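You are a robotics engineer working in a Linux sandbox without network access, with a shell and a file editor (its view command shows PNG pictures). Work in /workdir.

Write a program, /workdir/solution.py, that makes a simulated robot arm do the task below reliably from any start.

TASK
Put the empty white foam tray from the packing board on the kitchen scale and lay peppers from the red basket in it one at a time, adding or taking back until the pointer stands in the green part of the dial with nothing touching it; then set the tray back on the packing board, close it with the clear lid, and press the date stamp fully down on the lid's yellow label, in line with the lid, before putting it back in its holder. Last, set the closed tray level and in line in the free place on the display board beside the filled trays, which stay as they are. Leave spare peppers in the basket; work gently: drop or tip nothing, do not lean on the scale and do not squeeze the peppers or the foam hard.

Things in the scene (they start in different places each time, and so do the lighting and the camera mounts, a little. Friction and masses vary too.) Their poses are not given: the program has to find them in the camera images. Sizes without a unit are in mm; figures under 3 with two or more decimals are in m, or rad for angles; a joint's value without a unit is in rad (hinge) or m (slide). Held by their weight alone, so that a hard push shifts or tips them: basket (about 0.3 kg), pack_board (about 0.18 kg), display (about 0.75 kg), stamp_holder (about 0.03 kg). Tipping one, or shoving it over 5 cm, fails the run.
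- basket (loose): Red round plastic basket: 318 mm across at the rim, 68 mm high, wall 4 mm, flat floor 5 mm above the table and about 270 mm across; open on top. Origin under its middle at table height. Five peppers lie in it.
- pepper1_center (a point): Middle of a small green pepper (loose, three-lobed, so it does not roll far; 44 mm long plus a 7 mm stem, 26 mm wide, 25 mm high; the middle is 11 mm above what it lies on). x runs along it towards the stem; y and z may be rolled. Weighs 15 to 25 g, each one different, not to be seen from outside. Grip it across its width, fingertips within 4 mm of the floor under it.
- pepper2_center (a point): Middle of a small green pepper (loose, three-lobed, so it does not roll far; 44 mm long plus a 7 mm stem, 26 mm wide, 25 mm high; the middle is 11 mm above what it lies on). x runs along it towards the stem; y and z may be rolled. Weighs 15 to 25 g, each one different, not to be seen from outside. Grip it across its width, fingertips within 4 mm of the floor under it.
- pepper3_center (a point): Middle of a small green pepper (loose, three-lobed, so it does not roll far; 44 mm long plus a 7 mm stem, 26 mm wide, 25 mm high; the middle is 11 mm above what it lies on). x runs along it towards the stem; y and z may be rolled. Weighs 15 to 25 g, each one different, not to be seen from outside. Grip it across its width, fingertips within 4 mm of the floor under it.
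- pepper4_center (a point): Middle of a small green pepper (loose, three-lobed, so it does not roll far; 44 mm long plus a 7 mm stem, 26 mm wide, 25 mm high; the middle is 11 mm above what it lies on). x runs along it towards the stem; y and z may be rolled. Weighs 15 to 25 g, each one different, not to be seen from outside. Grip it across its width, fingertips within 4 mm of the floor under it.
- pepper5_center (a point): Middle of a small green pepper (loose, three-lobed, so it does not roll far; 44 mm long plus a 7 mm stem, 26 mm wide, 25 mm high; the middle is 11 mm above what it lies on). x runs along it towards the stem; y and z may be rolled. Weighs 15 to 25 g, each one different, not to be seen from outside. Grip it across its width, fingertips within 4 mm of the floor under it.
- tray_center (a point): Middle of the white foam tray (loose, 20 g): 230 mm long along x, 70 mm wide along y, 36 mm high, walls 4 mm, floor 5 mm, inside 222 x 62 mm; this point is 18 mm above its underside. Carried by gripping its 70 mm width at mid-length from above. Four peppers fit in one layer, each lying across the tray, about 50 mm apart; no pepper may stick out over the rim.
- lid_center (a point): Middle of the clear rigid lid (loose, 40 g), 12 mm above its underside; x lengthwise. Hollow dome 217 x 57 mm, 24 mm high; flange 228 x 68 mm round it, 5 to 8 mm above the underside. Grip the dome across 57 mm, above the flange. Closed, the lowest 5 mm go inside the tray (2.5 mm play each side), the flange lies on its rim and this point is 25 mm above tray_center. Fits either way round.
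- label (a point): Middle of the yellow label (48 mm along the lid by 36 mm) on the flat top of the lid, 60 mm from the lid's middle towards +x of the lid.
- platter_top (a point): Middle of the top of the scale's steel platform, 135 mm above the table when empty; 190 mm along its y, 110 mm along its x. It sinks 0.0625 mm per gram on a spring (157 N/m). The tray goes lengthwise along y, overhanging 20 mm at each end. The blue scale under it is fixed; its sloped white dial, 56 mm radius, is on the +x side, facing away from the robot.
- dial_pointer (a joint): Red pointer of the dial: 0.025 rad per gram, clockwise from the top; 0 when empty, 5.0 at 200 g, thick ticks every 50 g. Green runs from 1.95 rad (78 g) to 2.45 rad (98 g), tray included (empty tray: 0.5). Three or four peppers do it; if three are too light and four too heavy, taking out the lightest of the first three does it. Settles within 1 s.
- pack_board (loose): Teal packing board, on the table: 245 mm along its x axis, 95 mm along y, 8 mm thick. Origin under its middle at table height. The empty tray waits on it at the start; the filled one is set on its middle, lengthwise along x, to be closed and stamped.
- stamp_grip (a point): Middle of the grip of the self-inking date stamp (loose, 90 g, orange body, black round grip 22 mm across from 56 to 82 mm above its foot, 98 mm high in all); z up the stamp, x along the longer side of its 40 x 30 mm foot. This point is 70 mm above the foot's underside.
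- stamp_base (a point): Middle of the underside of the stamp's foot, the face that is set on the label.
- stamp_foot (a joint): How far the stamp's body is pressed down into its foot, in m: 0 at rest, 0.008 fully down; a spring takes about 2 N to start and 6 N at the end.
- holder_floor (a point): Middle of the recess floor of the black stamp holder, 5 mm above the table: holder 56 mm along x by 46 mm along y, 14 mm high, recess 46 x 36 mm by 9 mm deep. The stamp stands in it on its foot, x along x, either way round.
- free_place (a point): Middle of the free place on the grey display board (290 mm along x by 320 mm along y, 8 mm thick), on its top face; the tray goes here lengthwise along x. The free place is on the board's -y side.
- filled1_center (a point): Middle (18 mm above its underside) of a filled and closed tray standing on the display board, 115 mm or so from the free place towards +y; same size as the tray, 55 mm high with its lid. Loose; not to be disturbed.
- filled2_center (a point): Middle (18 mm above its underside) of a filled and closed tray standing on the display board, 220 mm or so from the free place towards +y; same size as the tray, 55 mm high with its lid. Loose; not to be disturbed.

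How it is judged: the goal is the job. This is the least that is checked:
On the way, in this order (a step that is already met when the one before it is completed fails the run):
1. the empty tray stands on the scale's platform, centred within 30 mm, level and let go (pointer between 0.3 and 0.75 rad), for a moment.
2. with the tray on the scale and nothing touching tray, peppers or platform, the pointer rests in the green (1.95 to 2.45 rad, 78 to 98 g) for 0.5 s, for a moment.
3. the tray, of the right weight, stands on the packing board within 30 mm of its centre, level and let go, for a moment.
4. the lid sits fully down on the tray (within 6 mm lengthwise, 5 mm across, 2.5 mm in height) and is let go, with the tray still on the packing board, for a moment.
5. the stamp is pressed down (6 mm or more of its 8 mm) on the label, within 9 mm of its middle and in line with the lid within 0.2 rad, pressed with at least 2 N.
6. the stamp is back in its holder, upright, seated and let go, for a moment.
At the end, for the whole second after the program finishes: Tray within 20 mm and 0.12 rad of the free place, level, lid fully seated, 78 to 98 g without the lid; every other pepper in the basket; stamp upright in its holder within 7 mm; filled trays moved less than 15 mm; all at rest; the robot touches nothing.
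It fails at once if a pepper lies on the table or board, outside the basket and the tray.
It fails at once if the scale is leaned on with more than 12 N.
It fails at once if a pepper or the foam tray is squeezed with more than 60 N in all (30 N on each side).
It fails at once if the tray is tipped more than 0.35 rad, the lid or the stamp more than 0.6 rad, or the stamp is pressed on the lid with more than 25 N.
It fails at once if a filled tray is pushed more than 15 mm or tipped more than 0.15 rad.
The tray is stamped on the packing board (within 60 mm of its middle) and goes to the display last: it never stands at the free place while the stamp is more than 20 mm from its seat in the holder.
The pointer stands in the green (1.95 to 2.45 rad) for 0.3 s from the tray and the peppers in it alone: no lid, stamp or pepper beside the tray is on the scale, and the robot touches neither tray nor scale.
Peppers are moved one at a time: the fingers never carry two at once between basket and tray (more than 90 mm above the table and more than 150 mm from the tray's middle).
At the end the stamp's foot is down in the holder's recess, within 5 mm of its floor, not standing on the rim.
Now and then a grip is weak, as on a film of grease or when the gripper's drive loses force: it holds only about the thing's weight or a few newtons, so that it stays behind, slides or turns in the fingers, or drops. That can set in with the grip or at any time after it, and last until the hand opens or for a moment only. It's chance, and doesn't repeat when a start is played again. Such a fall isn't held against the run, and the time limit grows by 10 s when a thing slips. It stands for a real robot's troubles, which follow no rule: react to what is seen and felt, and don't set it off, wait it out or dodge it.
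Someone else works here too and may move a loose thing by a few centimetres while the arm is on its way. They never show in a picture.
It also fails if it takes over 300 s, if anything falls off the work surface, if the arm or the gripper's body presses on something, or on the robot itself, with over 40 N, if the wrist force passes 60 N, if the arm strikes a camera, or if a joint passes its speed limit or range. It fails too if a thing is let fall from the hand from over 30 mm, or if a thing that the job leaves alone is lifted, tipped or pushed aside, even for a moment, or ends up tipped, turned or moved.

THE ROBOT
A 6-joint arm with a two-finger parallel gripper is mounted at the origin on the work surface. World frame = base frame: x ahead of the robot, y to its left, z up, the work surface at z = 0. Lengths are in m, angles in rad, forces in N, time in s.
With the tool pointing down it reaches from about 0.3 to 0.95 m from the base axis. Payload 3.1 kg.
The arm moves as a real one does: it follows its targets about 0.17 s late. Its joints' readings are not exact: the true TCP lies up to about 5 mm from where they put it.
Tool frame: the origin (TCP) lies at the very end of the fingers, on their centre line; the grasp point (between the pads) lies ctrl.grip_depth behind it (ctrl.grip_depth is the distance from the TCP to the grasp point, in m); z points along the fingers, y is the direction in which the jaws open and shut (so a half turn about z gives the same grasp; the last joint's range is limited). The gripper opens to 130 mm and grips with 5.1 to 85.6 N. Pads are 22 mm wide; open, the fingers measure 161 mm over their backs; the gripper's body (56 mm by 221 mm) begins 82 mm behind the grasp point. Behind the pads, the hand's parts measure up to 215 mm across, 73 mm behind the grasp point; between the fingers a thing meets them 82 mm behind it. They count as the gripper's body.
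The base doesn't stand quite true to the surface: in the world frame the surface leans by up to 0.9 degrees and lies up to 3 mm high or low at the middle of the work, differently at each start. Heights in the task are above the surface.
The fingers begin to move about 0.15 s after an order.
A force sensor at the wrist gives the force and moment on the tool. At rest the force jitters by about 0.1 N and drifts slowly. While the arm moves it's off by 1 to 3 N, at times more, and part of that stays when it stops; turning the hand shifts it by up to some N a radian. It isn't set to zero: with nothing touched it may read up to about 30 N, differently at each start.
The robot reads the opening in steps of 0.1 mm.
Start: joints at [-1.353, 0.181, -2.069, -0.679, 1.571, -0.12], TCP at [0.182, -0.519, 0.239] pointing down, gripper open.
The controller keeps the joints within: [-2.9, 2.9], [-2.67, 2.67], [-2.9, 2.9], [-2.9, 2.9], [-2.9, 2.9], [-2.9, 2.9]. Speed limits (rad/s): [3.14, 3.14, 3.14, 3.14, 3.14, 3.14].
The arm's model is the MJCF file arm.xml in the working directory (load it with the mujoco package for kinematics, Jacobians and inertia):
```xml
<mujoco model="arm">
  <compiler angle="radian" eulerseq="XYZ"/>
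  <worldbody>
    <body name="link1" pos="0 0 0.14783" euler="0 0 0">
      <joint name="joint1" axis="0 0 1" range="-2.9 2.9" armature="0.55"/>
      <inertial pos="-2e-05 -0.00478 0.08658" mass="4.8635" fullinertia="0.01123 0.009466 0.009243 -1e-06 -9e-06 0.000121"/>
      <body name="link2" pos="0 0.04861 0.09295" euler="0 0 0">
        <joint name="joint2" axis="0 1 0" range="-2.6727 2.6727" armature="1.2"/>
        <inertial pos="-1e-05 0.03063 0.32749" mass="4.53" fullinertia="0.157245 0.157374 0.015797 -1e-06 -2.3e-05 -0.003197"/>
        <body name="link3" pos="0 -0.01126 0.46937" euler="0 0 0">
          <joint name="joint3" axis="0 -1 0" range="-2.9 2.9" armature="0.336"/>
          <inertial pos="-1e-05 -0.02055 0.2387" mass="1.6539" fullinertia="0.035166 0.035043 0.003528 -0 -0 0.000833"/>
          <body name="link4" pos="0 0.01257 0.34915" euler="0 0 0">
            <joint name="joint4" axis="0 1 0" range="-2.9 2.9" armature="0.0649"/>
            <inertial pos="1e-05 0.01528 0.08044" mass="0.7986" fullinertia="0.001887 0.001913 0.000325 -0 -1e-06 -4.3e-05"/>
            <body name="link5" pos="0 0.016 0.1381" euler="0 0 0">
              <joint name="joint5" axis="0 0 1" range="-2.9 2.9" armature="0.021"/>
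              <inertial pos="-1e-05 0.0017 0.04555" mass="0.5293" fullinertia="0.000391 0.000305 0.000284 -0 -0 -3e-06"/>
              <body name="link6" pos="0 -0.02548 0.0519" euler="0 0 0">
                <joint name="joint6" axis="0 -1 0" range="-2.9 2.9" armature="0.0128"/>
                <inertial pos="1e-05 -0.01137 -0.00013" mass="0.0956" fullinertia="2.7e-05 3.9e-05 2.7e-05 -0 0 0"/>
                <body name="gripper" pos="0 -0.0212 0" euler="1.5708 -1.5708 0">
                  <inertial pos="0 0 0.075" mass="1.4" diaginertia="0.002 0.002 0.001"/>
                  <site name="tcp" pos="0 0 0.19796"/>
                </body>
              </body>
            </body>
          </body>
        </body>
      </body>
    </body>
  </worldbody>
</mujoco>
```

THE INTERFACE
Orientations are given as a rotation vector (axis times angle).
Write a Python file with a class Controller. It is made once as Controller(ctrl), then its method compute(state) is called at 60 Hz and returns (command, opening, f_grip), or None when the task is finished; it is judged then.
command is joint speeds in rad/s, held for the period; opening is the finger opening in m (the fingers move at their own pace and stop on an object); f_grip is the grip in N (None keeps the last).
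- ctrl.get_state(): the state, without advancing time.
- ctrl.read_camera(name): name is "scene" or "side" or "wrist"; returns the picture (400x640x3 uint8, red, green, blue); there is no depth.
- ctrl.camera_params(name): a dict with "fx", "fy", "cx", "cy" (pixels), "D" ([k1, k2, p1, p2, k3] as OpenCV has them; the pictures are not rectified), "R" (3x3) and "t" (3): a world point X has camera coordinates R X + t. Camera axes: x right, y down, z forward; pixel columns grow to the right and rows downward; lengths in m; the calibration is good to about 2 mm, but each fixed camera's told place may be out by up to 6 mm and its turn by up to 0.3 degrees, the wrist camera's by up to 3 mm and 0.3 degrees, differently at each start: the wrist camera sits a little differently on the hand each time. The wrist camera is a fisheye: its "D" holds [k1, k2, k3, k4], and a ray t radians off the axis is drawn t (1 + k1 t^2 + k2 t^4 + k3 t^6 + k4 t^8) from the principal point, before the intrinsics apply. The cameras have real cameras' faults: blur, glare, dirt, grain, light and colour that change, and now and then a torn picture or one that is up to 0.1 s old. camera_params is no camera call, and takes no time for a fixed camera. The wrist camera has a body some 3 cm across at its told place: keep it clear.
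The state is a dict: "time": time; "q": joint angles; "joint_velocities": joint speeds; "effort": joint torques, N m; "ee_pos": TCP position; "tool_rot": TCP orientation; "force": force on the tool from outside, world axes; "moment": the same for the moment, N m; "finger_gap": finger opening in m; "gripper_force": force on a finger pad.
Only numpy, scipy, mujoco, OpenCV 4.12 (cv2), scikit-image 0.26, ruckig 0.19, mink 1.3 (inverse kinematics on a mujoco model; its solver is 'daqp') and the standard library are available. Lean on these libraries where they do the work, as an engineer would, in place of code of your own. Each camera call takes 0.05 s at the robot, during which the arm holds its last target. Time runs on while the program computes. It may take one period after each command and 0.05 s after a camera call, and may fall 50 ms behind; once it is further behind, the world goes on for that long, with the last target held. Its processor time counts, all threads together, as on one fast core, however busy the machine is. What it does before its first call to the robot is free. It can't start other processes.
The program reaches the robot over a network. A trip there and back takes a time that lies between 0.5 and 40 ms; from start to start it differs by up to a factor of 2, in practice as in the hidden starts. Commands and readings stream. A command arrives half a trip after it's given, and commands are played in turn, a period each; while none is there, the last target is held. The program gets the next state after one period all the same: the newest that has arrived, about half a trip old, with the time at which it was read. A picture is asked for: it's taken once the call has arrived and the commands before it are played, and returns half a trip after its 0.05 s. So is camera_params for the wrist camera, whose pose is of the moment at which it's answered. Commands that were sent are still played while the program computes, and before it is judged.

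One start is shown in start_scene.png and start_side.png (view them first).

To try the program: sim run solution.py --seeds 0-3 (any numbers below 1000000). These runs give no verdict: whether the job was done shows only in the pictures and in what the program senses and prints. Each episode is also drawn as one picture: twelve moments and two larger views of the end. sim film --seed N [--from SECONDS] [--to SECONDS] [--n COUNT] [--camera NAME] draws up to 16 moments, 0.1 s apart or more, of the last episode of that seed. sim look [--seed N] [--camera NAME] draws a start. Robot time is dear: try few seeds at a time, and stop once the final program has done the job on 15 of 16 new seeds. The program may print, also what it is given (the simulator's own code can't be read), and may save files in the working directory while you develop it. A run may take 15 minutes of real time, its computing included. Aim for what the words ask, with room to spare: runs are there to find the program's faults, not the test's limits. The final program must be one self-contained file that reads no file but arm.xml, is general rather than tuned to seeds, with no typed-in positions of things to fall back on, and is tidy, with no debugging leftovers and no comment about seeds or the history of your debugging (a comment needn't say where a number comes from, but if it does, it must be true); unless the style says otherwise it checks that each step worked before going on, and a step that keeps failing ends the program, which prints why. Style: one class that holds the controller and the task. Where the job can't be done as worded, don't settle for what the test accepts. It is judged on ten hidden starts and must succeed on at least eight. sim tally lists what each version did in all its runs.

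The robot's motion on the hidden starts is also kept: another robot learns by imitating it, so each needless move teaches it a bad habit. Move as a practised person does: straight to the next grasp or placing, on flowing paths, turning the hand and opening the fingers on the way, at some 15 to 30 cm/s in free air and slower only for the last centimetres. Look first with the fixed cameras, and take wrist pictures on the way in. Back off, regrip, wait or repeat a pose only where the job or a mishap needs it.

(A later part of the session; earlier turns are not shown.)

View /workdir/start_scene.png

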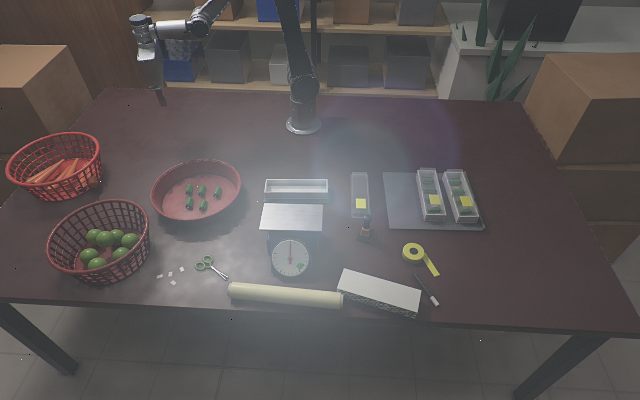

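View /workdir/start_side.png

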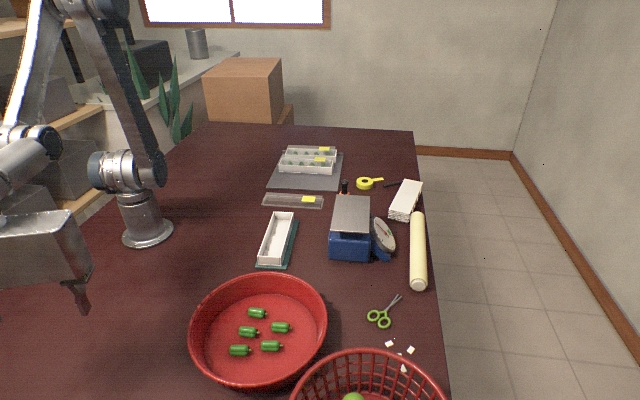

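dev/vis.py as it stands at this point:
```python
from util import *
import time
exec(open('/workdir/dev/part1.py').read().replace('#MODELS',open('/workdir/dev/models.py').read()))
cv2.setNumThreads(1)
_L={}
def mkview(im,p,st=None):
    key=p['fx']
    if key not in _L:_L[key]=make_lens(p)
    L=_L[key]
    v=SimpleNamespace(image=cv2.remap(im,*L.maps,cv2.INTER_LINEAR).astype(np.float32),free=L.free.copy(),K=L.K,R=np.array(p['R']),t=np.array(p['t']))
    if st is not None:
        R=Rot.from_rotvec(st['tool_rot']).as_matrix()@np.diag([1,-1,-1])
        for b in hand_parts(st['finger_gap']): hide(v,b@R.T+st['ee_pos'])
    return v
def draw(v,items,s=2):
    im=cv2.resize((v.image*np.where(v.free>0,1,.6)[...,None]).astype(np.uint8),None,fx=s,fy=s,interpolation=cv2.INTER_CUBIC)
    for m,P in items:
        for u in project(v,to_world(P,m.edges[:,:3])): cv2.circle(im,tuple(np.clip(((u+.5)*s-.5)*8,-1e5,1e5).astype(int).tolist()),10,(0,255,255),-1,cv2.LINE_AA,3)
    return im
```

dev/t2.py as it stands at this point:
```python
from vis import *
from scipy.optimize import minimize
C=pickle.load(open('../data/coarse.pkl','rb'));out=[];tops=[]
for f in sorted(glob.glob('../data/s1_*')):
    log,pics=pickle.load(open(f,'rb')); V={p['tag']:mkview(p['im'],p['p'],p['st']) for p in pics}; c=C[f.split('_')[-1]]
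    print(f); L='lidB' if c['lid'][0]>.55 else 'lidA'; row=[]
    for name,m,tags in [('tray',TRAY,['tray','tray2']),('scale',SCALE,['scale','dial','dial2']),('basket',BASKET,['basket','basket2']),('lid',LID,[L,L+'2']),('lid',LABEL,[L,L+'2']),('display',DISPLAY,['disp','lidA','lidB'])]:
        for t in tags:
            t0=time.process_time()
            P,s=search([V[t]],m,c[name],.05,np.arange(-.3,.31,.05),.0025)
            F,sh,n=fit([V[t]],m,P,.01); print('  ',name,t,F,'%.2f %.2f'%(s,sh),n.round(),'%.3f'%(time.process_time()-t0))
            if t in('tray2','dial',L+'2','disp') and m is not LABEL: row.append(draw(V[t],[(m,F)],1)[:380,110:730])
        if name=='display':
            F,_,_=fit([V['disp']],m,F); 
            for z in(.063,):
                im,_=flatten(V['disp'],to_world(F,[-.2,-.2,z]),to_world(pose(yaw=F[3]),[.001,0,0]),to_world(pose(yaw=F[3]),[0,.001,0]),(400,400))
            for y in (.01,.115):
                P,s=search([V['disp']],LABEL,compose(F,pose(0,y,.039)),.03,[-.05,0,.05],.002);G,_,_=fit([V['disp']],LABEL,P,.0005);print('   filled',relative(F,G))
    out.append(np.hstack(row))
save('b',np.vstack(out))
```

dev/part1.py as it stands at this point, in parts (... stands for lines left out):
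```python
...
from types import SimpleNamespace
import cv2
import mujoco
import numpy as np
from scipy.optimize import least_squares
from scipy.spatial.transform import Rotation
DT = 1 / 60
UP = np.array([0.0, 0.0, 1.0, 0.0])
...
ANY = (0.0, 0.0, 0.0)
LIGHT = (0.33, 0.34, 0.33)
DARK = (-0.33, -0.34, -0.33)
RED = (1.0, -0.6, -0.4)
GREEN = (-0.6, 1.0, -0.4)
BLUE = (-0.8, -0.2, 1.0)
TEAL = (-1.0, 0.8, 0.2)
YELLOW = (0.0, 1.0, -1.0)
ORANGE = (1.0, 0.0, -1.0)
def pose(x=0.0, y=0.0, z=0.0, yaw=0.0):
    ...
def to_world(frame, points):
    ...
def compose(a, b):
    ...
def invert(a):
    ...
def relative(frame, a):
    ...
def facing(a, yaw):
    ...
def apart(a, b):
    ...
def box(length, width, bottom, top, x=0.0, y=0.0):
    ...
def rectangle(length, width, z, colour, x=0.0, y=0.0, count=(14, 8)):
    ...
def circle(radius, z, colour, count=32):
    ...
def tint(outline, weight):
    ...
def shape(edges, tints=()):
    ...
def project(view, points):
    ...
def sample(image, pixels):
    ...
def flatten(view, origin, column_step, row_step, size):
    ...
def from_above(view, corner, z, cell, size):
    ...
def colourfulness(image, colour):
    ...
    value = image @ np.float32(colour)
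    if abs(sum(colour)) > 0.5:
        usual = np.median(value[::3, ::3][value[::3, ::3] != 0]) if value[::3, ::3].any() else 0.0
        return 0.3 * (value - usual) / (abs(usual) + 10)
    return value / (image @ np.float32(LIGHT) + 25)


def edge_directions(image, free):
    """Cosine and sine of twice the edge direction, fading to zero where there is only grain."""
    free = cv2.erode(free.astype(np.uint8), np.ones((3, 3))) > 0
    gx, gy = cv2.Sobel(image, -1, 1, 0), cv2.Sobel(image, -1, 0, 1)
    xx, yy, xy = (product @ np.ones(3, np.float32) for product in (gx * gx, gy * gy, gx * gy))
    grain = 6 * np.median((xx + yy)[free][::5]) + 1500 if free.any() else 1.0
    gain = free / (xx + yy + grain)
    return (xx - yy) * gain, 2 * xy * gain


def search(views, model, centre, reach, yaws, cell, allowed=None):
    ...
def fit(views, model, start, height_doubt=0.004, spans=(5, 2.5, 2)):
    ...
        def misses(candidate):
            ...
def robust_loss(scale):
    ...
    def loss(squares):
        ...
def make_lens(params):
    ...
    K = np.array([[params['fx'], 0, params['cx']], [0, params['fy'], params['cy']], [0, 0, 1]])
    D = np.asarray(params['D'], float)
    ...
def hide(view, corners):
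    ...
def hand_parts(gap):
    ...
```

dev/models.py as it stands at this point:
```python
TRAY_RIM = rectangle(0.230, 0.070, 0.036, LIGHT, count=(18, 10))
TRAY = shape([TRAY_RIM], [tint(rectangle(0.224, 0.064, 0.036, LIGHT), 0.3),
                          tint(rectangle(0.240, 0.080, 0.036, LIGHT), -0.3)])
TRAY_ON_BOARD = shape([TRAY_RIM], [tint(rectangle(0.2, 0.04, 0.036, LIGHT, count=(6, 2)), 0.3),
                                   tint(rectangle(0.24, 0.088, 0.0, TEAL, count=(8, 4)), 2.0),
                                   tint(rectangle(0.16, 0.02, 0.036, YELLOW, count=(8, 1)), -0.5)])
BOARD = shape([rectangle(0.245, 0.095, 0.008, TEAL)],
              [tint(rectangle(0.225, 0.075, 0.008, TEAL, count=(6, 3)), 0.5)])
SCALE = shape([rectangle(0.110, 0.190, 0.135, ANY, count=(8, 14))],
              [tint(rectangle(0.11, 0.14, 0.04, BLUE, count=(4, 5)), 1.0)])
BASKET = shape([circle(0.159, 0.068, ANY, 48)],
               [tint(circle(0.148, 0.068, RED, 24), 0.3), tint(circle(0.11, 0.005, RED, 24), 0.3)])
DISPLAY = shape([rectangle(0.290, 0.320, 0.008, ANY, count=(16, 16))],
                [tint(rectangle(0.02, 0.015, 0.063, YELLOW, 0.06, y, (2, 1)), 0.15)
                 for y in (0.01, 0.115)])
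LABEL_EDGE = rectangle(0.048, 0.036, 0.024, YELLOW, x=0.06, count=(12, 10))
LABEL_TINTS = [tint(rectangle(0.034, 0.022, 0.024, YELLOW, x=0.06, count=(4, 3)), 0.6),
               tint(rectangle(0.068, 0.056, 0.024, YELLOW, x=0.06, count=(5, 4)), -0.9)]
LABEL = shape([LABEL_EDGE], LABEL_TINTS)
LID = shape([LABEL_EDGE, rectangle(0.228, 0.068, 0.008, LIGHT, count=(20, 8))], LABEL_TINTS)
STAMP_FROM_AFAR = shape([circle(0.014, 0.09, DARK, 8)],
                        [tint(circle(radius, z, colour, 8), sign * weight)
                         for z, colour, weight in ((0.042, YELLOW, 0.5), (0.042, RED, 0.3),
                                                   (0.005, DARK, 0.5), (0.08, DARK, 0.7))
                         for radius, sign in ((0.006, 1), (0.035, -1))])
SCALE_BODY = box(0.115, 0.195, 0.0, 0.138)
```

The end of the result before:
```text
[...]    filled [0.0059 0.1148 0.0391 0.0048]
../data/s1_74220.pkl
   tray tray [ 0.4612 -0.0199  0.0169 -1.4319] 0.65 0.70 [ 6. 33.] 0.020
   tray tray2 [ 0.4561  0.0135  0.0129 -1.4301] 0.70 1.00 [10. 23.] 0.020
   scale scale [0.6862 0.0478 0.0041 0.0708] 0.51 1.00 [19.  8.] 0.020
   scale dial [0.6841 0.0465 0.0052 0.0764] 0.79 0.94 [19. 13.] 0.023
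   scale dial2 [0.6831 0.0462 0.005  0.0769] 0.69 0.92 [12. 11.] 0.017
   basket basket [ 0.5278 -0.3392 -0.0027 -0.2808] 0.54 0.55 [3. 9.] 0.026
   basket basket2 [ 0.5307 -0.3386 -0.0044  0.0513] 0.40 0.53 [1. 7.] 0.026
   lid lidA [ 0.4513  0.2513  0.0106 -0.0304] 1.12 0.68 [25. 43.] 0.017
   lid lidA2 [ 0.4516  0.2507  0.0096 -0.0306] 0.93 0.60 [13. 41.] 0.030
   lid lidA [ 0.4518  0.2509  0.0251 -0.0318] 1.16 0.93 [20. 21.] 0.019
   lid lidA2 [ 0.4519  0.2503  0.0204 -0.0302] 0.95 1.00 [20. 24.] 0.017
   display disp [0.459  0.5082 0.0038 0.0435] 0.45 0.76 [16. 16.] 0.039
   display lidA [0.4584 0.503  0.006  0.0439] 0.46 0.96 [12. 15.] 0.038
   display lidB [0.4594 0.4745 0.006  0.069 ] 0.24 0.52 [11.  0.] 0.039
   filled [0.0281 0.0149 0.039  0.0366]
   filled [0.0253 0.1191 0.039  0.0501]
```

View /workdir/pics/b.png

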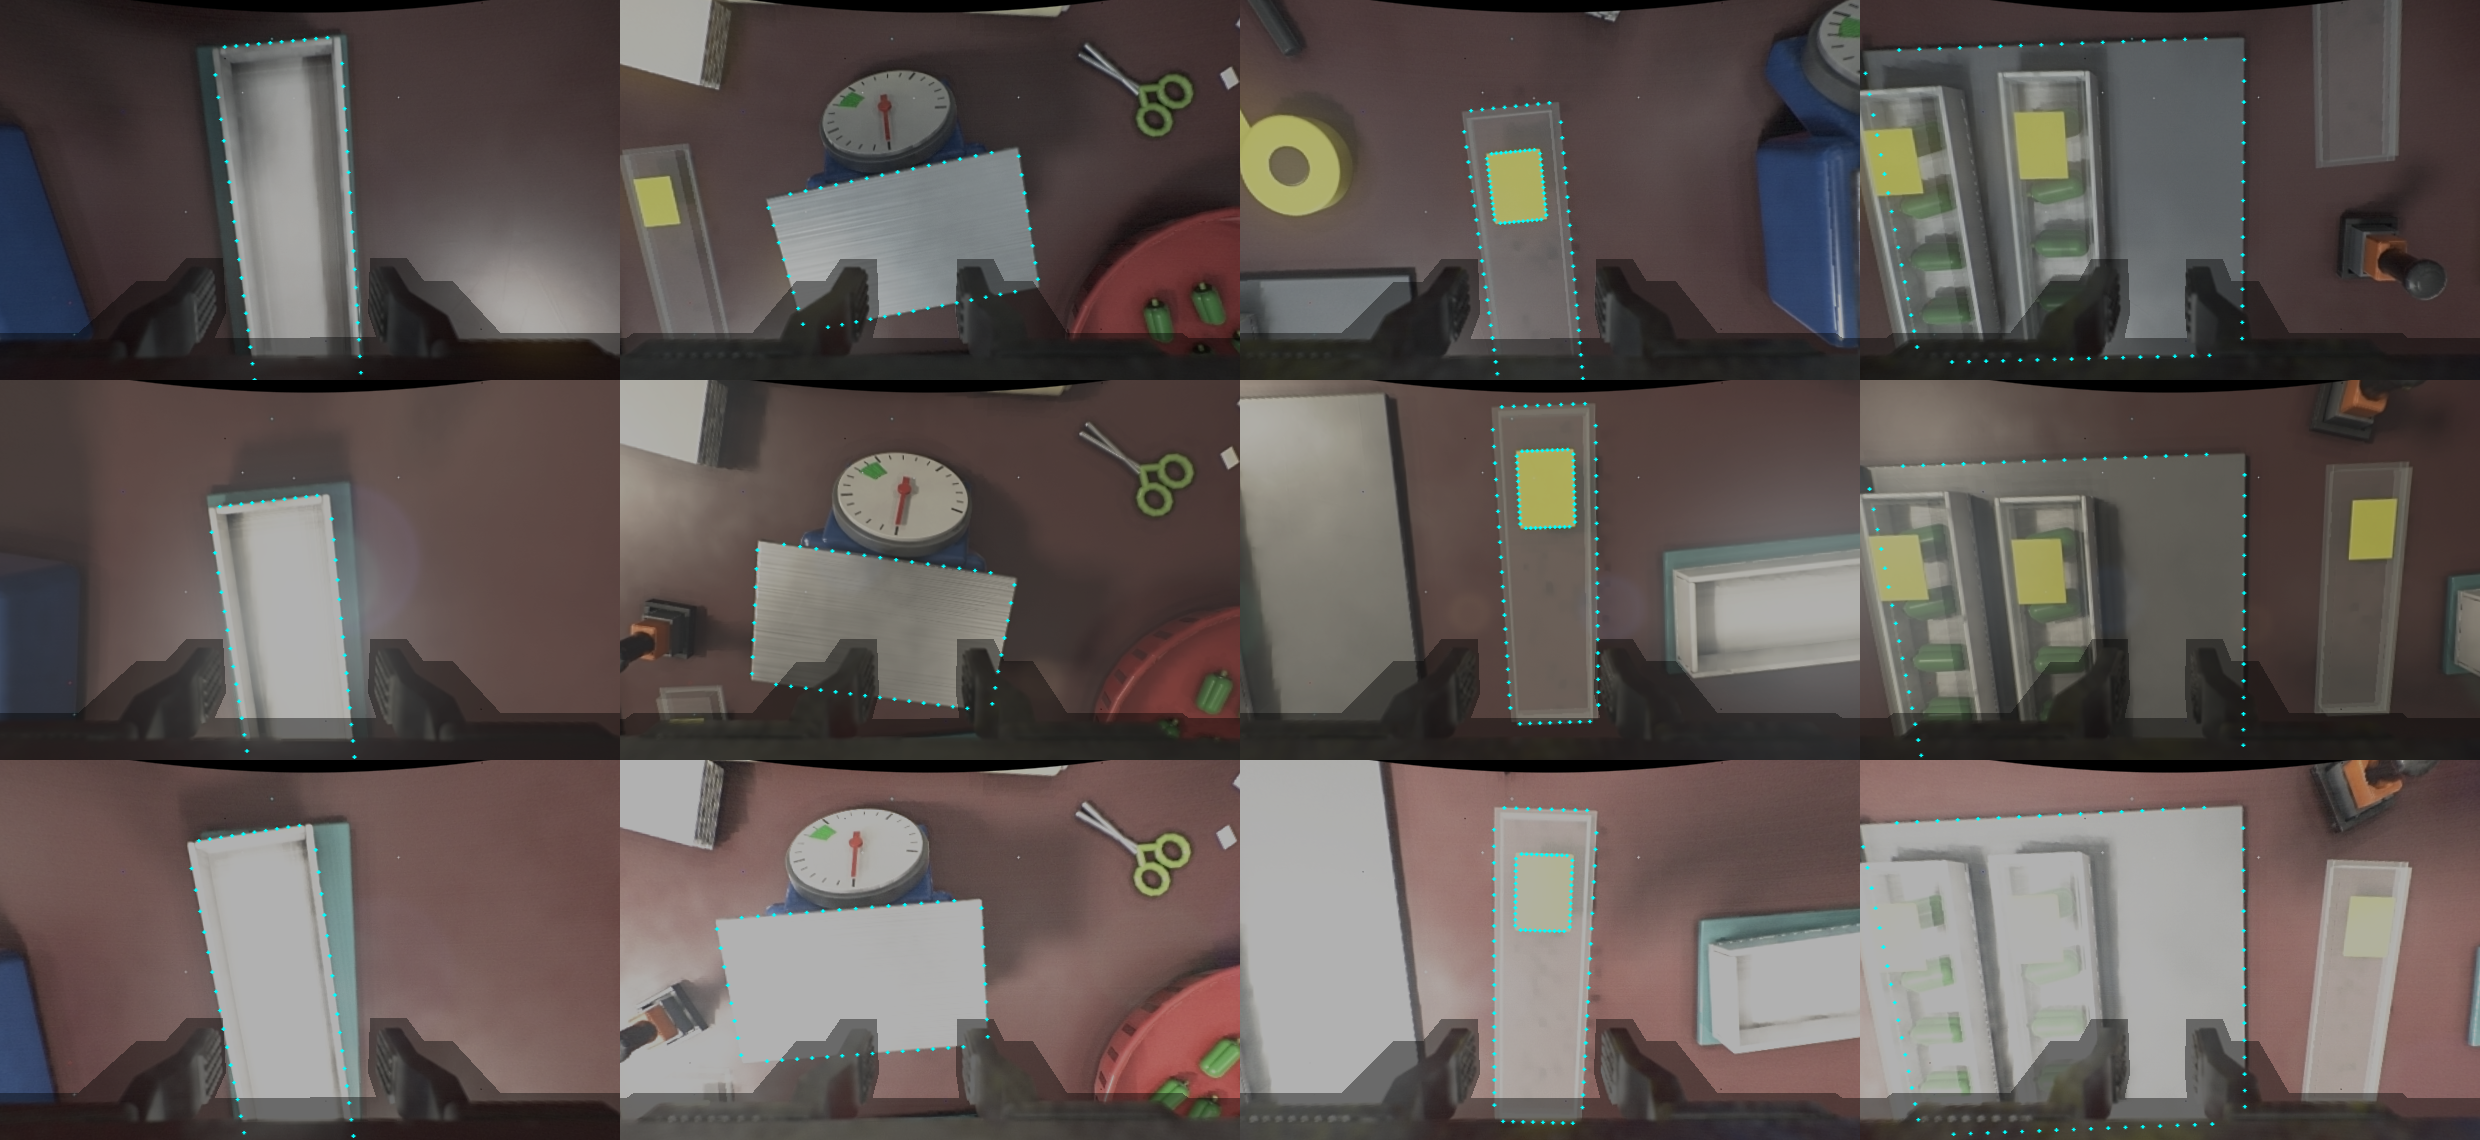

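```bash
cd /workdir/dev; cat > t3.py <<'E'
from vis import *
from scipy.optimize import minimize
C=pickle.load(open('../data/coarse.pkl','rb'));D=[];S=[]
for f in sorted(glob.glob('../data/s1_*')):
    log,pics=pickle.load(open(f,'rb')); V={p['tag']:mkview(p['im'],p['p'],p['st']) for p in pics}; c=C[f.split('_')[-1]]
    d=pickle.load(open(f.replace('s1_','s0_'),'rb')); V['scene']=mkview(np.median(d['scene'],axis=0).astype(np.uint8),d['scene_p'])
    for t in ('scale','dial','dial2','scene'):
        F,_,_=fit([V[t]],SCALE,c['scale'],.003,(8,4,2)); D.append((V[t],F,cv2.GaussianBlur(V[t].image.mean(2),(0,0),1.2)))
    tg=['lidA','lidA2','disp'] if c['stamp'][0]<.55 else ['lidB','lidB2','dial']
    S.append(([V[t] for t in tg],c['stamp']))
def dv(v,F,g):
    a=g[2]; Rz=Rot.from_euler('z',F[3]).as_matrix(); Rd=Rz@Rot.from_euler('y',a).as_matrix()
    return SimpleNamespace(image=v.image,free=v.free,K=v.K,R=v.R@Rd,t=v.R@to_world(F,[g[0],0,g[1]])+v.t)
def en(g):
    e=0
    for v,F,L in D:
        w=dv(v,F,g);e+=(sample(L,project(w,circle(.0545,0,ANY,64)[:,:3])[None])-sample(L,project(w,circle(.0575,0,ANY,64)[:,:3])[None])).mean()
    return -e
b=min(((en([x,z,a]),x,z,a) for x in np.arange(.08,.13,.004) for z in np.arange(.04,.1,.005) for a in(.7,.8,.9)))
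g=minimize(en,b[1:],method='Nelder-Mead').x;print(b,g)
ims=[flatten(dv(v,F,g),np.array([-.07,-.07,0]),[0,.0005,0],[.0005,0,0],(280,280))[0].astype(np.uint8) for v,F,L in D]
A=np.vstack([np.hstack(ims[i:i+4]) for i in(0,4,8)])
HOLD=shape([rectangle(.056,.046,.009,ANY,count=(10,10)),circle(.014,.09,ANY,20)])
rows=[]
for Vs,P in S:
    P,s=search(Vs,HOLD,P,.02,np.arange(-1.5,1.5,.05),.001);F,sh,n=fit(Vs,HOLD,P,.01);print(F,s,sh)
    r=[]
    for v,z in((Vs[1],.009),(Vs[1],.03),(Vs[1],.056),(Vs[2],.03),(Vs[2],.056)):
        o=pose(yaw=F[3]);im=flatten(v,to_world(F,[.035,.035,z]),to_world(o,[0,-.00025,0]),to_world(o,[-.00025,0,0]),(280,280))[0]
        im=(255*(im/180).clip(0,1)**.7).astype(np.uint8)
        l,w={.009:(56,46),.03:(40,30),.056:(34,24)}[z]
        for i in(-1,1):
            for j in(-1,0,1): cv2.drawMarker(im,(140+i*2*w,140+j*2*l),(0,255,255),cv2.MARKER_CROSS,8)
        r.append(im)
    rows.append(np.hstack(r))
save('a',np.hstack([A,np.vstack(rows)]))
E
python t3.py
```

View /workdir/pics/a.png

```text
(np.float32(-333.5945), np.float64(0.10400000000000002), np.float64(0.06499999999999999), 0.8) [0.1048 0.0655 0.8319]
[ 0.4358  0.2383  0.0075 -1.5427] 0.33339912 0.576271186440678
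[ 0.6269  0.2674  0.0078 -0.0366] 0.26184788 0.48044692737430167
[0.6194 0.262  0.0088 0.471 ] 0.32932532 0.5344827586206896
```

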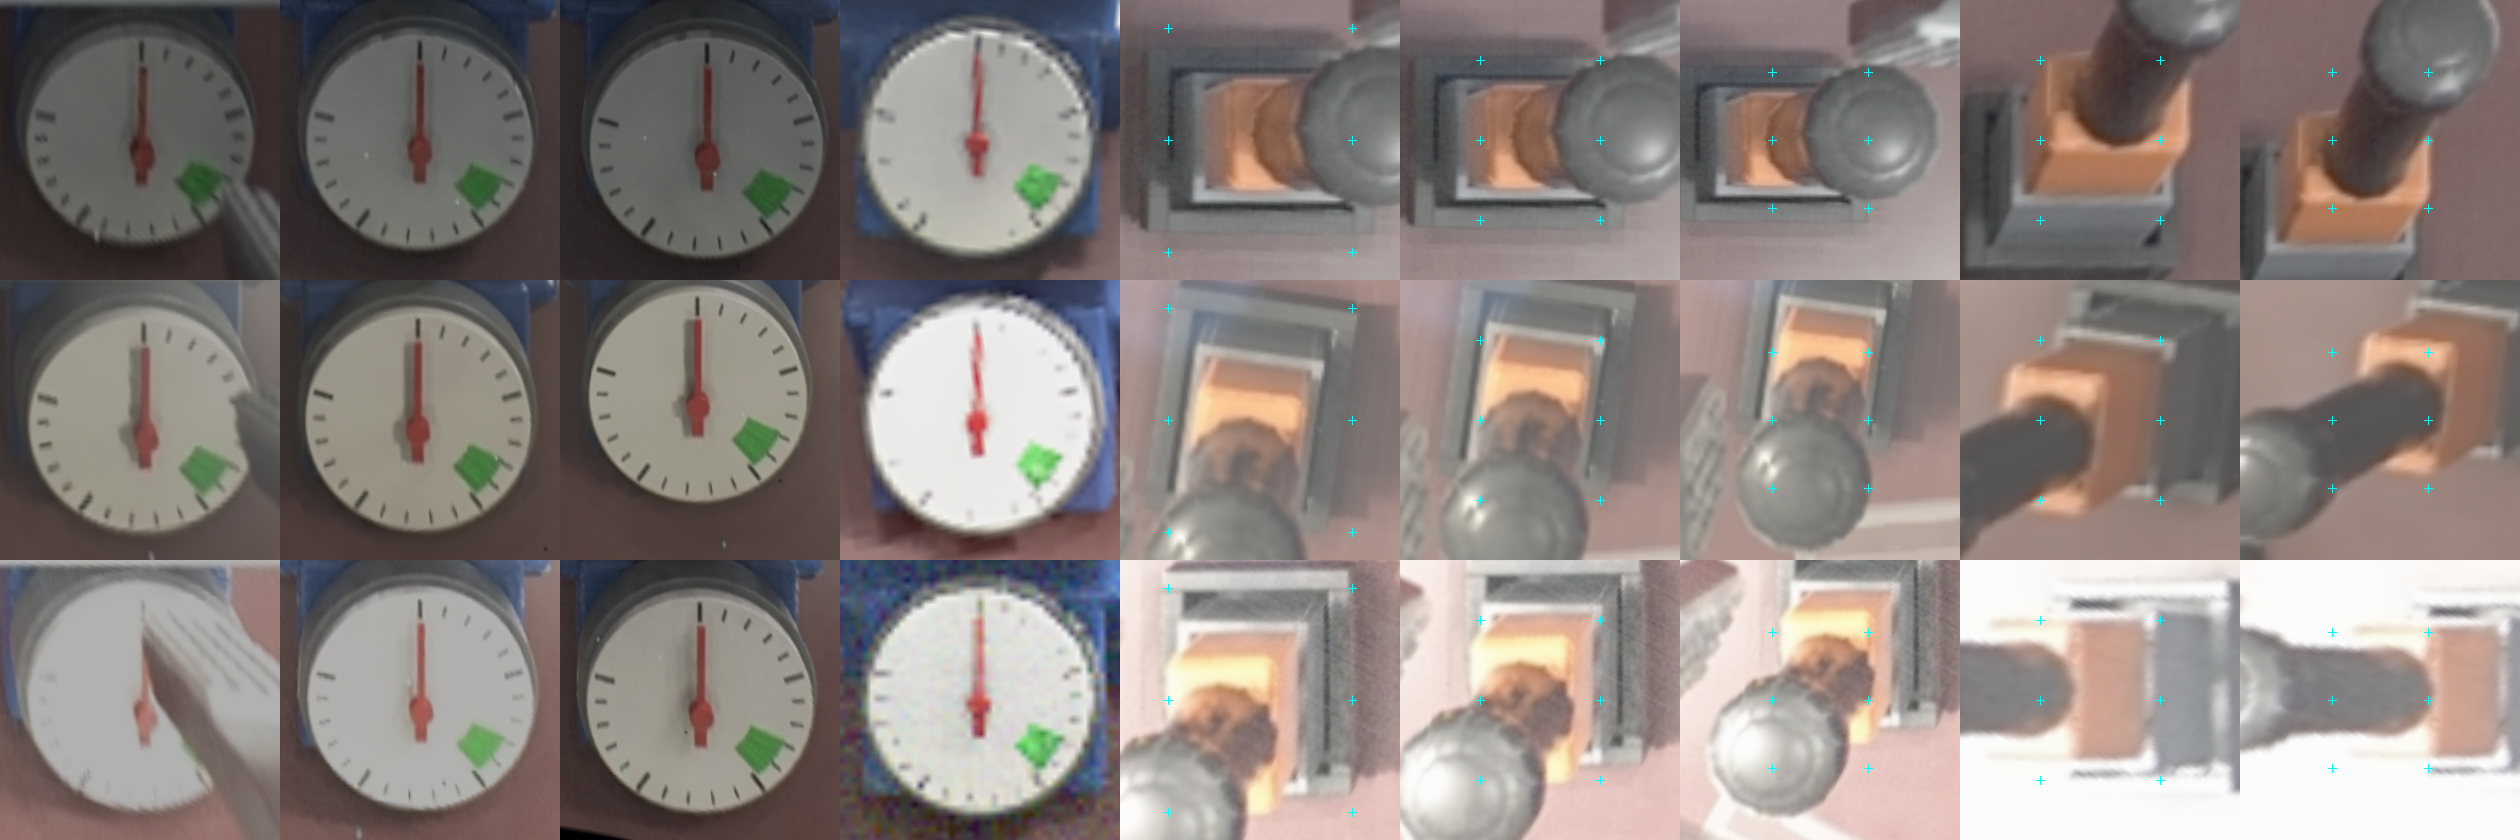

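```bash
cd /workdir/dev; python - <<'E'
s=open('part1.py').read()
a=s.index('def edge_directions'); b=s.index('def fit(')
s=s[:a]+'''def edge_field(image, free, colour):
    """Unit vectors across the edges, fading to zero where there is only grain.

    They point away from the colour; for ANY, which has no sides, their angle is doubled.
    """
    free = cv2.erode(free.astype(np.uint8), np.ones((3, 3))) > 0
    if any(colour):
        value = image @ np.float32(colour)
        a, b = -cv2.Sobel(value, -1, 1, 0), -cv2.Sobel(value, -1, 0, 1)
        power = a * a + b * b
        a, b = a * np.sqrt(power), b * np.sqrt(power)
    else:
        gx, gy = cv2.Sobel(image, -1, 1, 0), cv2.Sobel(image, -1, 0, 1)
        xx, yy, xy = (product @ np.float32(LIGHT) for product in (gx * gx, gy * gy, gx * gy))
        a, b, power = xx - yy, 2 * xy, xx + yy
    grain = 5 * np.median(power[free][::5]) + 400 if free.any() else 1.0
    return np.array([a, b]) * (free / (power + grain))


def search(views, model, centre, reach, yaws, cell, allowed=None):
    """The pose on a grid round centre at which the model matches best, and its score.

    Each edge sample reads three map layers (two for direction, one that gives a middling score
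    where no camera sees it) and each tint reads one.
    """
    edges, tints, count = model.edges, model.tints, len(model.edges)
    points = np.vstack([np.repeat(edges[:, :3], 3, axis=0), tints[:, :3]])
    margin = int(np.hypot(points[:, 0], points[:, 1]).max() / cell) + 2
    steps = (np.ones(2) * reach / cell).astype(int)
    corner = centre[:2] - (steps + margin) * cell
    size = tuple(int(n) for n in 2 * (steps + margin) + 1)
    maps = {z: [from_above(view, corner, centre[2] + z, cell, size) for view in views]
            for z in set(points[:, 2])}
    witnesses = {z: sum(np.float32(free) for _, free in maps[z]) for z in maps}
    layers, edge_layers, tint_layers = [], np.zeros((count, 3), int), np.zeros(len(tints), int)
    kinds, kind_of = np.unique(edges[:, [2, 6, 7, 8]], axis=0, return_inverse=True)
    for k, (z, *colour) in enumerate(kinds):
        edge_layers[kind_of.ravel() == k] = len(layers) + np.arange(3)
        layers += [*sum(edge_field(*m, colour) for m in maps[z]) / np.maximum(witnesses[z], 1),
                   witnesses[z] == 0]
    kinds, kind_of = np.unique(tints[:, 2:6], axis=0, return_inverse=True)
    for k, (z, *colour) in enumerate(kinds):
        tint_layers[kind_of.ravel() == k] = len(layers)
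        layers.append(sum(np.clip(colourfulness(image, colour) / 0.25, 0, 1.5) * free
                          for image, free in maps[z]) / np.maximum(witnesses[z], 1))
    layer_of = np.r_[edge_layers.ravel(), tint_layers]
    windows = np.lib.stride_tricks.sliding_window_view(
        np.float32(layers), tuple(2 * steps[::-1] + 1), axis=(1, 2))
    xs, ys = np.meshgrid(*(centre[k] + np.arange(-steps[k], steps[k] + 1) * cell for k in (0, 1)))
    barred = 0 if allowed is None else 10 * ~allowed(xs, ys)
    best, best_score = None, -np.inf
    for yaw in centre[3] + np.asarray(yaws):
        at = np.rint(to_world(pose(yaw=yaw), points) / cell).astype(int) + margin
        angle = np.arctan2(edges[:, 4], edges[:, 3]) + yaw
        angle *= np.where(edges[:, 6:].any(axis=1), 1, 2)
        weights = np.c_[np.cos(angle), np.sin(angle), np.full(count, 0.45)] / count
        scores = np.einsum('n,nij->ij', np.float32(np.r_[weights.ravel(), tints[:, 6]]),
                           windows[layer_of, at[:, 1], at[:, 0]]) - barred
        k = scores.argmax()
        if scores.flat[k] > best_score:
            best, best_score = pose(xs.flat[k], ys.flat[k], centre[2], yaw), scores.flat[k]
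    return best, best_score


'''+s[b:]
open('part1.py','w').write(s)
m=open('models.py').read()
m=m.replace("""TRAY = shape([TRAY_RIM], [tint(rectangle(0.224, 0.064, 0.036, LIGHT), 0.3),
                          tint(rectangle(0.240, 0.080, 0.036, LIGHT), -0.3)])""","TRAY = shape([TRAY_RIM])").replace("count=(18, 10)","count=(18, 14)")
m+='''HOLDER_RIMS = [rectangle(0.056, 0.046, 0.009, ANY, count=(8, 8)),
               rectangle(0.046, 0.036, 0.009, ANY, count=(6, 6))]
STAMP_FRONT = [rows[rows[:, 0] > -0.01] for rows in (
    rectangle(0.034, 0.024, 0.055, ORANGE, count=(10, 8)),
    rectangle(0.040, 0.030, 0.028, ANY, count=(8, 8)), *HOLDER_RIMS)]
STAMP = shape([circle(0.014, 0.089, ANY, 24), *STAMP_FRONT],
              [tint(rectangle(0.004, 0.018, 0.055, ORANGE, x=0.015, count=(1, 4)), 0.3)])
'''
open('models.py','w').write(m)
E
OMP_NUM_THREADS=1 python t2.py | grep -E "tray|lid|scale"; OMP_NUM_THREADS=1 python t1.py | cut -c1-90
cat > t4.py <<'E'
from vis import *
C=pickle.load(open('../data/coarse.pkl','rb'));rows=[]
for f in sorted(glob.glob('../data/s1_*')):
    log,pics=pickle.load(open(f,'rb')); V={p['tag']:mkview(p['im'],p['p'],p['st']) for p in pics}; c=C[f.split('_')[-1]]
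    tg=['lidA','lidA2','disp'] if c['stamp'][0]<.55 else ['lidB','lidB2','dial'];r=[]
    for t in tg:
        t0=time.process_time();v=V[t]
        P,s=search([v],STAMP,c['stamp']+UP*.004,.05,np.arange(-1.5,1.5,.1),.0015);F,sh,n=fit([v],STAMP,P,.003,(2.5,2,2));print(P,F,s,sh,time.process_time()-t0)
        v.image=255*(v.image/180).clip(0,1)**.7
        u=(project(v,F[:3]+[0,0,.05])*5).astype(int);r.append(cv2.getRectSubPix(draw(v,[(STAMP,F)],5),(560,560),tuple(u.astype(float))))
    rows.append(np.hstack(r))
save('a',np.vstack(rows))
E
OMP_NUM_THREADS=1 python t4.py
```

View /workdir/pics/a.png

```text
   tray tray [ 0.4484  0.0004  0.011  -1.4871] 0.87 1.00 [14. 36.] 0.026
   tray tray2 [ 0.4481 -0.0001  0.0108 -1.4874] 0.79 1.00 [14. 28.] 0.022
   scale scale [ 0.6721  0.0137 -0.0019  0.2005] 1.02 1.00 [24. 10.] 0.025
   scale dial [ 0.6673  0.0144 -0.0016  0.2043] 1.18 1.00 [19. 13.] 0.025
   scale dial2 [ 0.6657  0.0176 -0.0066  0.2045] 1.05 0.65 [12.  5.] 0.034
   lid lidB [0.6244 0.2654 0.0048 0.0973] 1.71 1.00 [28. 63.] 0.037
   lid lidB2 [0.6247 0.2644 0.0042 0.0957] 1.69 0.98 [27. 55.] 0.037
   lid lidB [0.6249 0.2651 0.0084 0.0987] 1.78 1.00 [20. 24.] 0.018
   lid lidB2 [0.6254 0.2639 0.0079 0.0965] 1.80 1.00 [20. 24.] 0.019
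   display lidA [ 0.4773  0.5152 -0.0035  0.0315] 0.81 0.86 [ 6. 13.] 0.046
   display lidB [ 0.4683  0.5078 -0.0036  0.0349] 0.57 0.94 [14.  1.] 0.047
   tray tray [ 0.4494  0.04    0.0069 -1.4606] 0.81 1.00 [14. 29.] 0.016
   tray tray2 [ 0.4494  0.0398  0.0071 -1.4601] 0.75 1.00 [14. 21.] 0.016
   scale scale [ 0.6639  0.034  -0.0057 -0.1479] 0.77 1.00 [20.  8.] 0.019
   scale dial [ 0.6627  0.0312 -0.0014 -0.1358] 1.03 0.81 [15. 11.] 0.028
   scale dial2 [ 0.6618  0.0313 -0.0008 -0.1437] 0.94 1.00 [14. 10.] 0.026
   lid lidA [0.4656 0.2454 0.0047 0.0347] 1.60 0.97 [34. 63.] 0.036
   lid lidA2 [0.4656 0.2453 0.0046 0.0355] 1.54 1.00 [28. 58.] 0.038
   lid lidA [0.4653 0.2454 0.0118 0.0315] 1.64 0.91 [20. 20.] 0.022
   lid lidA2 [0.4655 0.2451 0.0069 0.0368] 1.65 1.00 [20. 24.] 0.023
   display lidA [0.4376 0.5017 0.0002 0.0324] 0.79 1.00 [13. 15.] 0.046
   display lidB [0.4361 0.4997 0.0002 0.0349] 0.56 1.00 [11.  1.] 0.044
   tray tray [ 0.4565  0.0135  0.0171 -1.4308] 0.68 1.00 [14. 33.] 0.020
   tray tray2 [ 0.4561  0.0135  0.013  -1.4301] 0.74 1.00 [14. 23.] 0.018
   scale scale [0.6862 0.0478 0.0041 0.0708] 0.70 1.00 [19.  8.] 0.024
   scale dial [0.6841 0.0465 0.0052 0.0764] 0.90 0.94 [19. 13.] 0.031
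   scale dial2 [0.6831 0.0462 0.005  0.0769] 0.89 0.92 [12. 11.] 0.033
   lid lidA [ 0.4513  0.2513  0.0106 -0.0304] 1.11 0.68 [25. 43.] 0.034
   lid lidA2 [ 0.4516  0.2507  0.0096 -0.0306] 0.99 0.60 [13. 41.] 0.035
   lid lidA [ 0.4518  0.2509  0.0252 -0.0327] 1.15 0.93 [20. 21.] 0.020
   lid lidA2 [ 0.4519  0.2504  0.0203 -0.0311] 0.95 1.00 [20. 24.] 0.021
   display lidA [0.4584 0.503  0.006  0.0439] 0.71 0.96 [12. 15.] 0.042
   display lidB [0.46   0.5096 0.006  0.0476] 0.57 0.93 [13.  0.] 0.042
../data/s0_103835.pkl
   tray     [ 0.448   0.      0.008  -1.5008] 1.70 2nd 0.61 [0.778 0.018] [ 0.4453 -0.0018
   lid      [0.628  0.258  0.     0.0584] 1.16 2nd 0.74 [0.76  0.264] [ 0.6267  0.2601 -0.
   stamp    [0.45  0.232 0.005 0.   ] 1.38 2nd 0.73 [0.786 0.252] [ 0.4432  0.2326  0.0036
../data/s0_56778.pkl
   tray     [0.436  0.012  0.008  1.4392] 1.35 2nd 0.65 [0.784 0.03 ] [0.4385 0.01   0.007
   lid      [ 0.442   0.252   0.     -0.1016] 1.08 2nd 0.51 [0.712 0.342] [ 0.4434  0.2485
   stamp    [0.626 0.272 0.005 0.   ] 1.39 2nd 0.53 [0.798 0.284] [ 0.6174  0.2748  0.0052
../data/s0_56889.pkl
   tray     [ 0.454   0.042   0.008  -1.5008] 1.50 2nd 0.64 [ 0.796 -0.006] [ 0.4527  0.04
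   lid      [0.454  0.252  0.     0.0584] 1.29 2nd 0.66 [0.586 0.258] [ 0.4525  0.2577 -0.
   stamp    [0.638 0.264 0.005 0.   ] 1.32 2nd 0.68 [0.51  0.208] [0.6326 0.2706 0.0047 0.
../data/s0_58381.pkl
   tray     [ 0.454  -0.006   0.008  -1.5708] 1.49 2nd 0.66 [ 0.562 -0.396] [ 0.4469 -0.00
   lid      [0.622  0.258  0.     0.1384] 1.28 2nd 0.68 [0.754 0.27 ] [ 0.6148  0.2616 -0.
   stamp    [0.43  0.248 0.005 0.   ] 1.08 2nd 0.69 [0.59  0.128] [ 0.4324  0.2495  0.0048
../data/s0_60160.pkl
   tray     [ 0.454   0.03    0.008  -1.5708] 1.52 2nd 0.65 [ 0.73  -0.636] [ 0.4517  0.03
   lid      [0.454  0.264  0.     0.0584] 1.23 2nd 0.58 [0.586 0.264] [0.4551 0.2607 0.001
   stamp    [0.622 0.26  0.005 0.   ] 0.96 2nd 0.48 [0.806 0.264] [ 0.6224  0.2576  0.0061
../data/s0_73327.pkl
   tray     [0.448  0.006  0.008  1.4392] 1.46 2nd 0.65 [0.7  0.06] [0.451  0.0076 0.0078 
   lid      [0.442  0.24   0.     0.0584] 1.45 2nd 0.72 [0.574 0.246] [ 0.4426  0.2414 -0.
   stamp    [0.622 0.276 0.005 0.   ] 0.76 2nd 0.47 [0.51  0.196] [0.6159 0.2817 0.0059 0.
../data/s0_74220.pkl
   tray     [ 0.442   0.012   0.008  -1.4308] 1.10 2nd 0.63 [0.778 0.036] [ 0.451   0.0118
   lid      [ 0.442   0.252   0.     -0.0216] 1.00 2nd 0.63 [0.574 0.246] [ 0.4397  0.2505
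   stamp    [0.626 0.264 0.005 0.   ] 1.80 2nd 0.48 [0.798 0.28 ] [ 0.6226  0.2643  0.0057
../data/s0_81157.pkl
   tray     [ 0.448   0.024   0.008  -1.4308] 1.30 2nd 0.63 [ 0.778 -0.006] [ 0.4514  0.02
   lid      [0.628  0.258  0.     0.0584] 1.57 2nd 1.04 [0.76  0.258] [0.6323 0.2564 0.003
   stamp    [0.422 0.236 0.005 0.   ] 1.02 2nd 0.96 [0.714 0.252] [0.4202 0.2449 0.0043 0.
../data/s0_91742.pkl
   tray     [ 0.448   0.024   0.008  -1.5008] 1.15 2nd 0.62 [0.682 0.114] [ 0.4521  0.0091
   lid      [ 0.454   0.24    0.     -0.0216] 0.67 2nd 0.40 [0.61  0.132] [0.4542 0.236  0
   stamp    [0.646 0.252 0.005 0.   ] 0.99 2nd 0.46 [0.522 0.212] [0.6421 0.2475 0.0027 0.
../data/s0_95846.pkl
   tray     [ 0.436   0.024   0.008  -1.5008] 0.95 2nd 0.57 [0.658 0.186] [ 0.4401  0.0174
   lid      [0.61   0.27   0.     0.0584] 0.98 2nd 0.50 [0.742 0.27 ] [0.6097 0.2665 0.002
   stamp    [0.438 0.24  0.005 0.   ] 1.31 2nd 0.46 [0.702 0.3  ] [ 0.4343  0.2398  0.0045
[0.4365 0.238  0.009  0.1   ] [0.4361 0.2383 0.0096 0.0335] 0.99494153 0.58 0.08797428399999996
[0.4365 0.238  0.009  0.    ] [0.4364 0.238  0.0095 0.0302] 0.9849597 0.6224489795918368 0.06150752100000001
[0.4425 0.2455 0.009  0.    ] [ 0.4431  0.2444  0.007  -0.076 ] 0.78463 0.42 0.0756060890000001
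[ 0.629   0.2685  0.009  -0.2   ] [ 0.6298  0.2689  0.0092 -0.1824] 1.0312623 0.59 0.06722205100000012
[ 0.6305  0.2685  0.009  -0.2   ] [ 0.6296  0.269   0.0094 -0.1833] 0.9786635 0.5416666666666666 0.066057547
[ 0.629  0.267  0.009 -0.2  ] [ 0.6286  0.2659  0.0093 -0.1773] 0.7385323 0.4 0.047293842999999836
[0.62  0.261 0.009 0.3  ] [0.6208 0.2623 0.0094 0.3008] 0.8828322 0.4 0.08205483000000013
[ 0.623  0.264  0.009 -1.1  ] [ 0.6243  0.2635  0.012  -1.1016] 0.8244113 0.5 0.08110672099999983
[0.629  0.2415 0.009  0.8   ] [0.6307 0.2409 0.0092 0.8654] 0.72370994 0.4 0.07334156599999986
```

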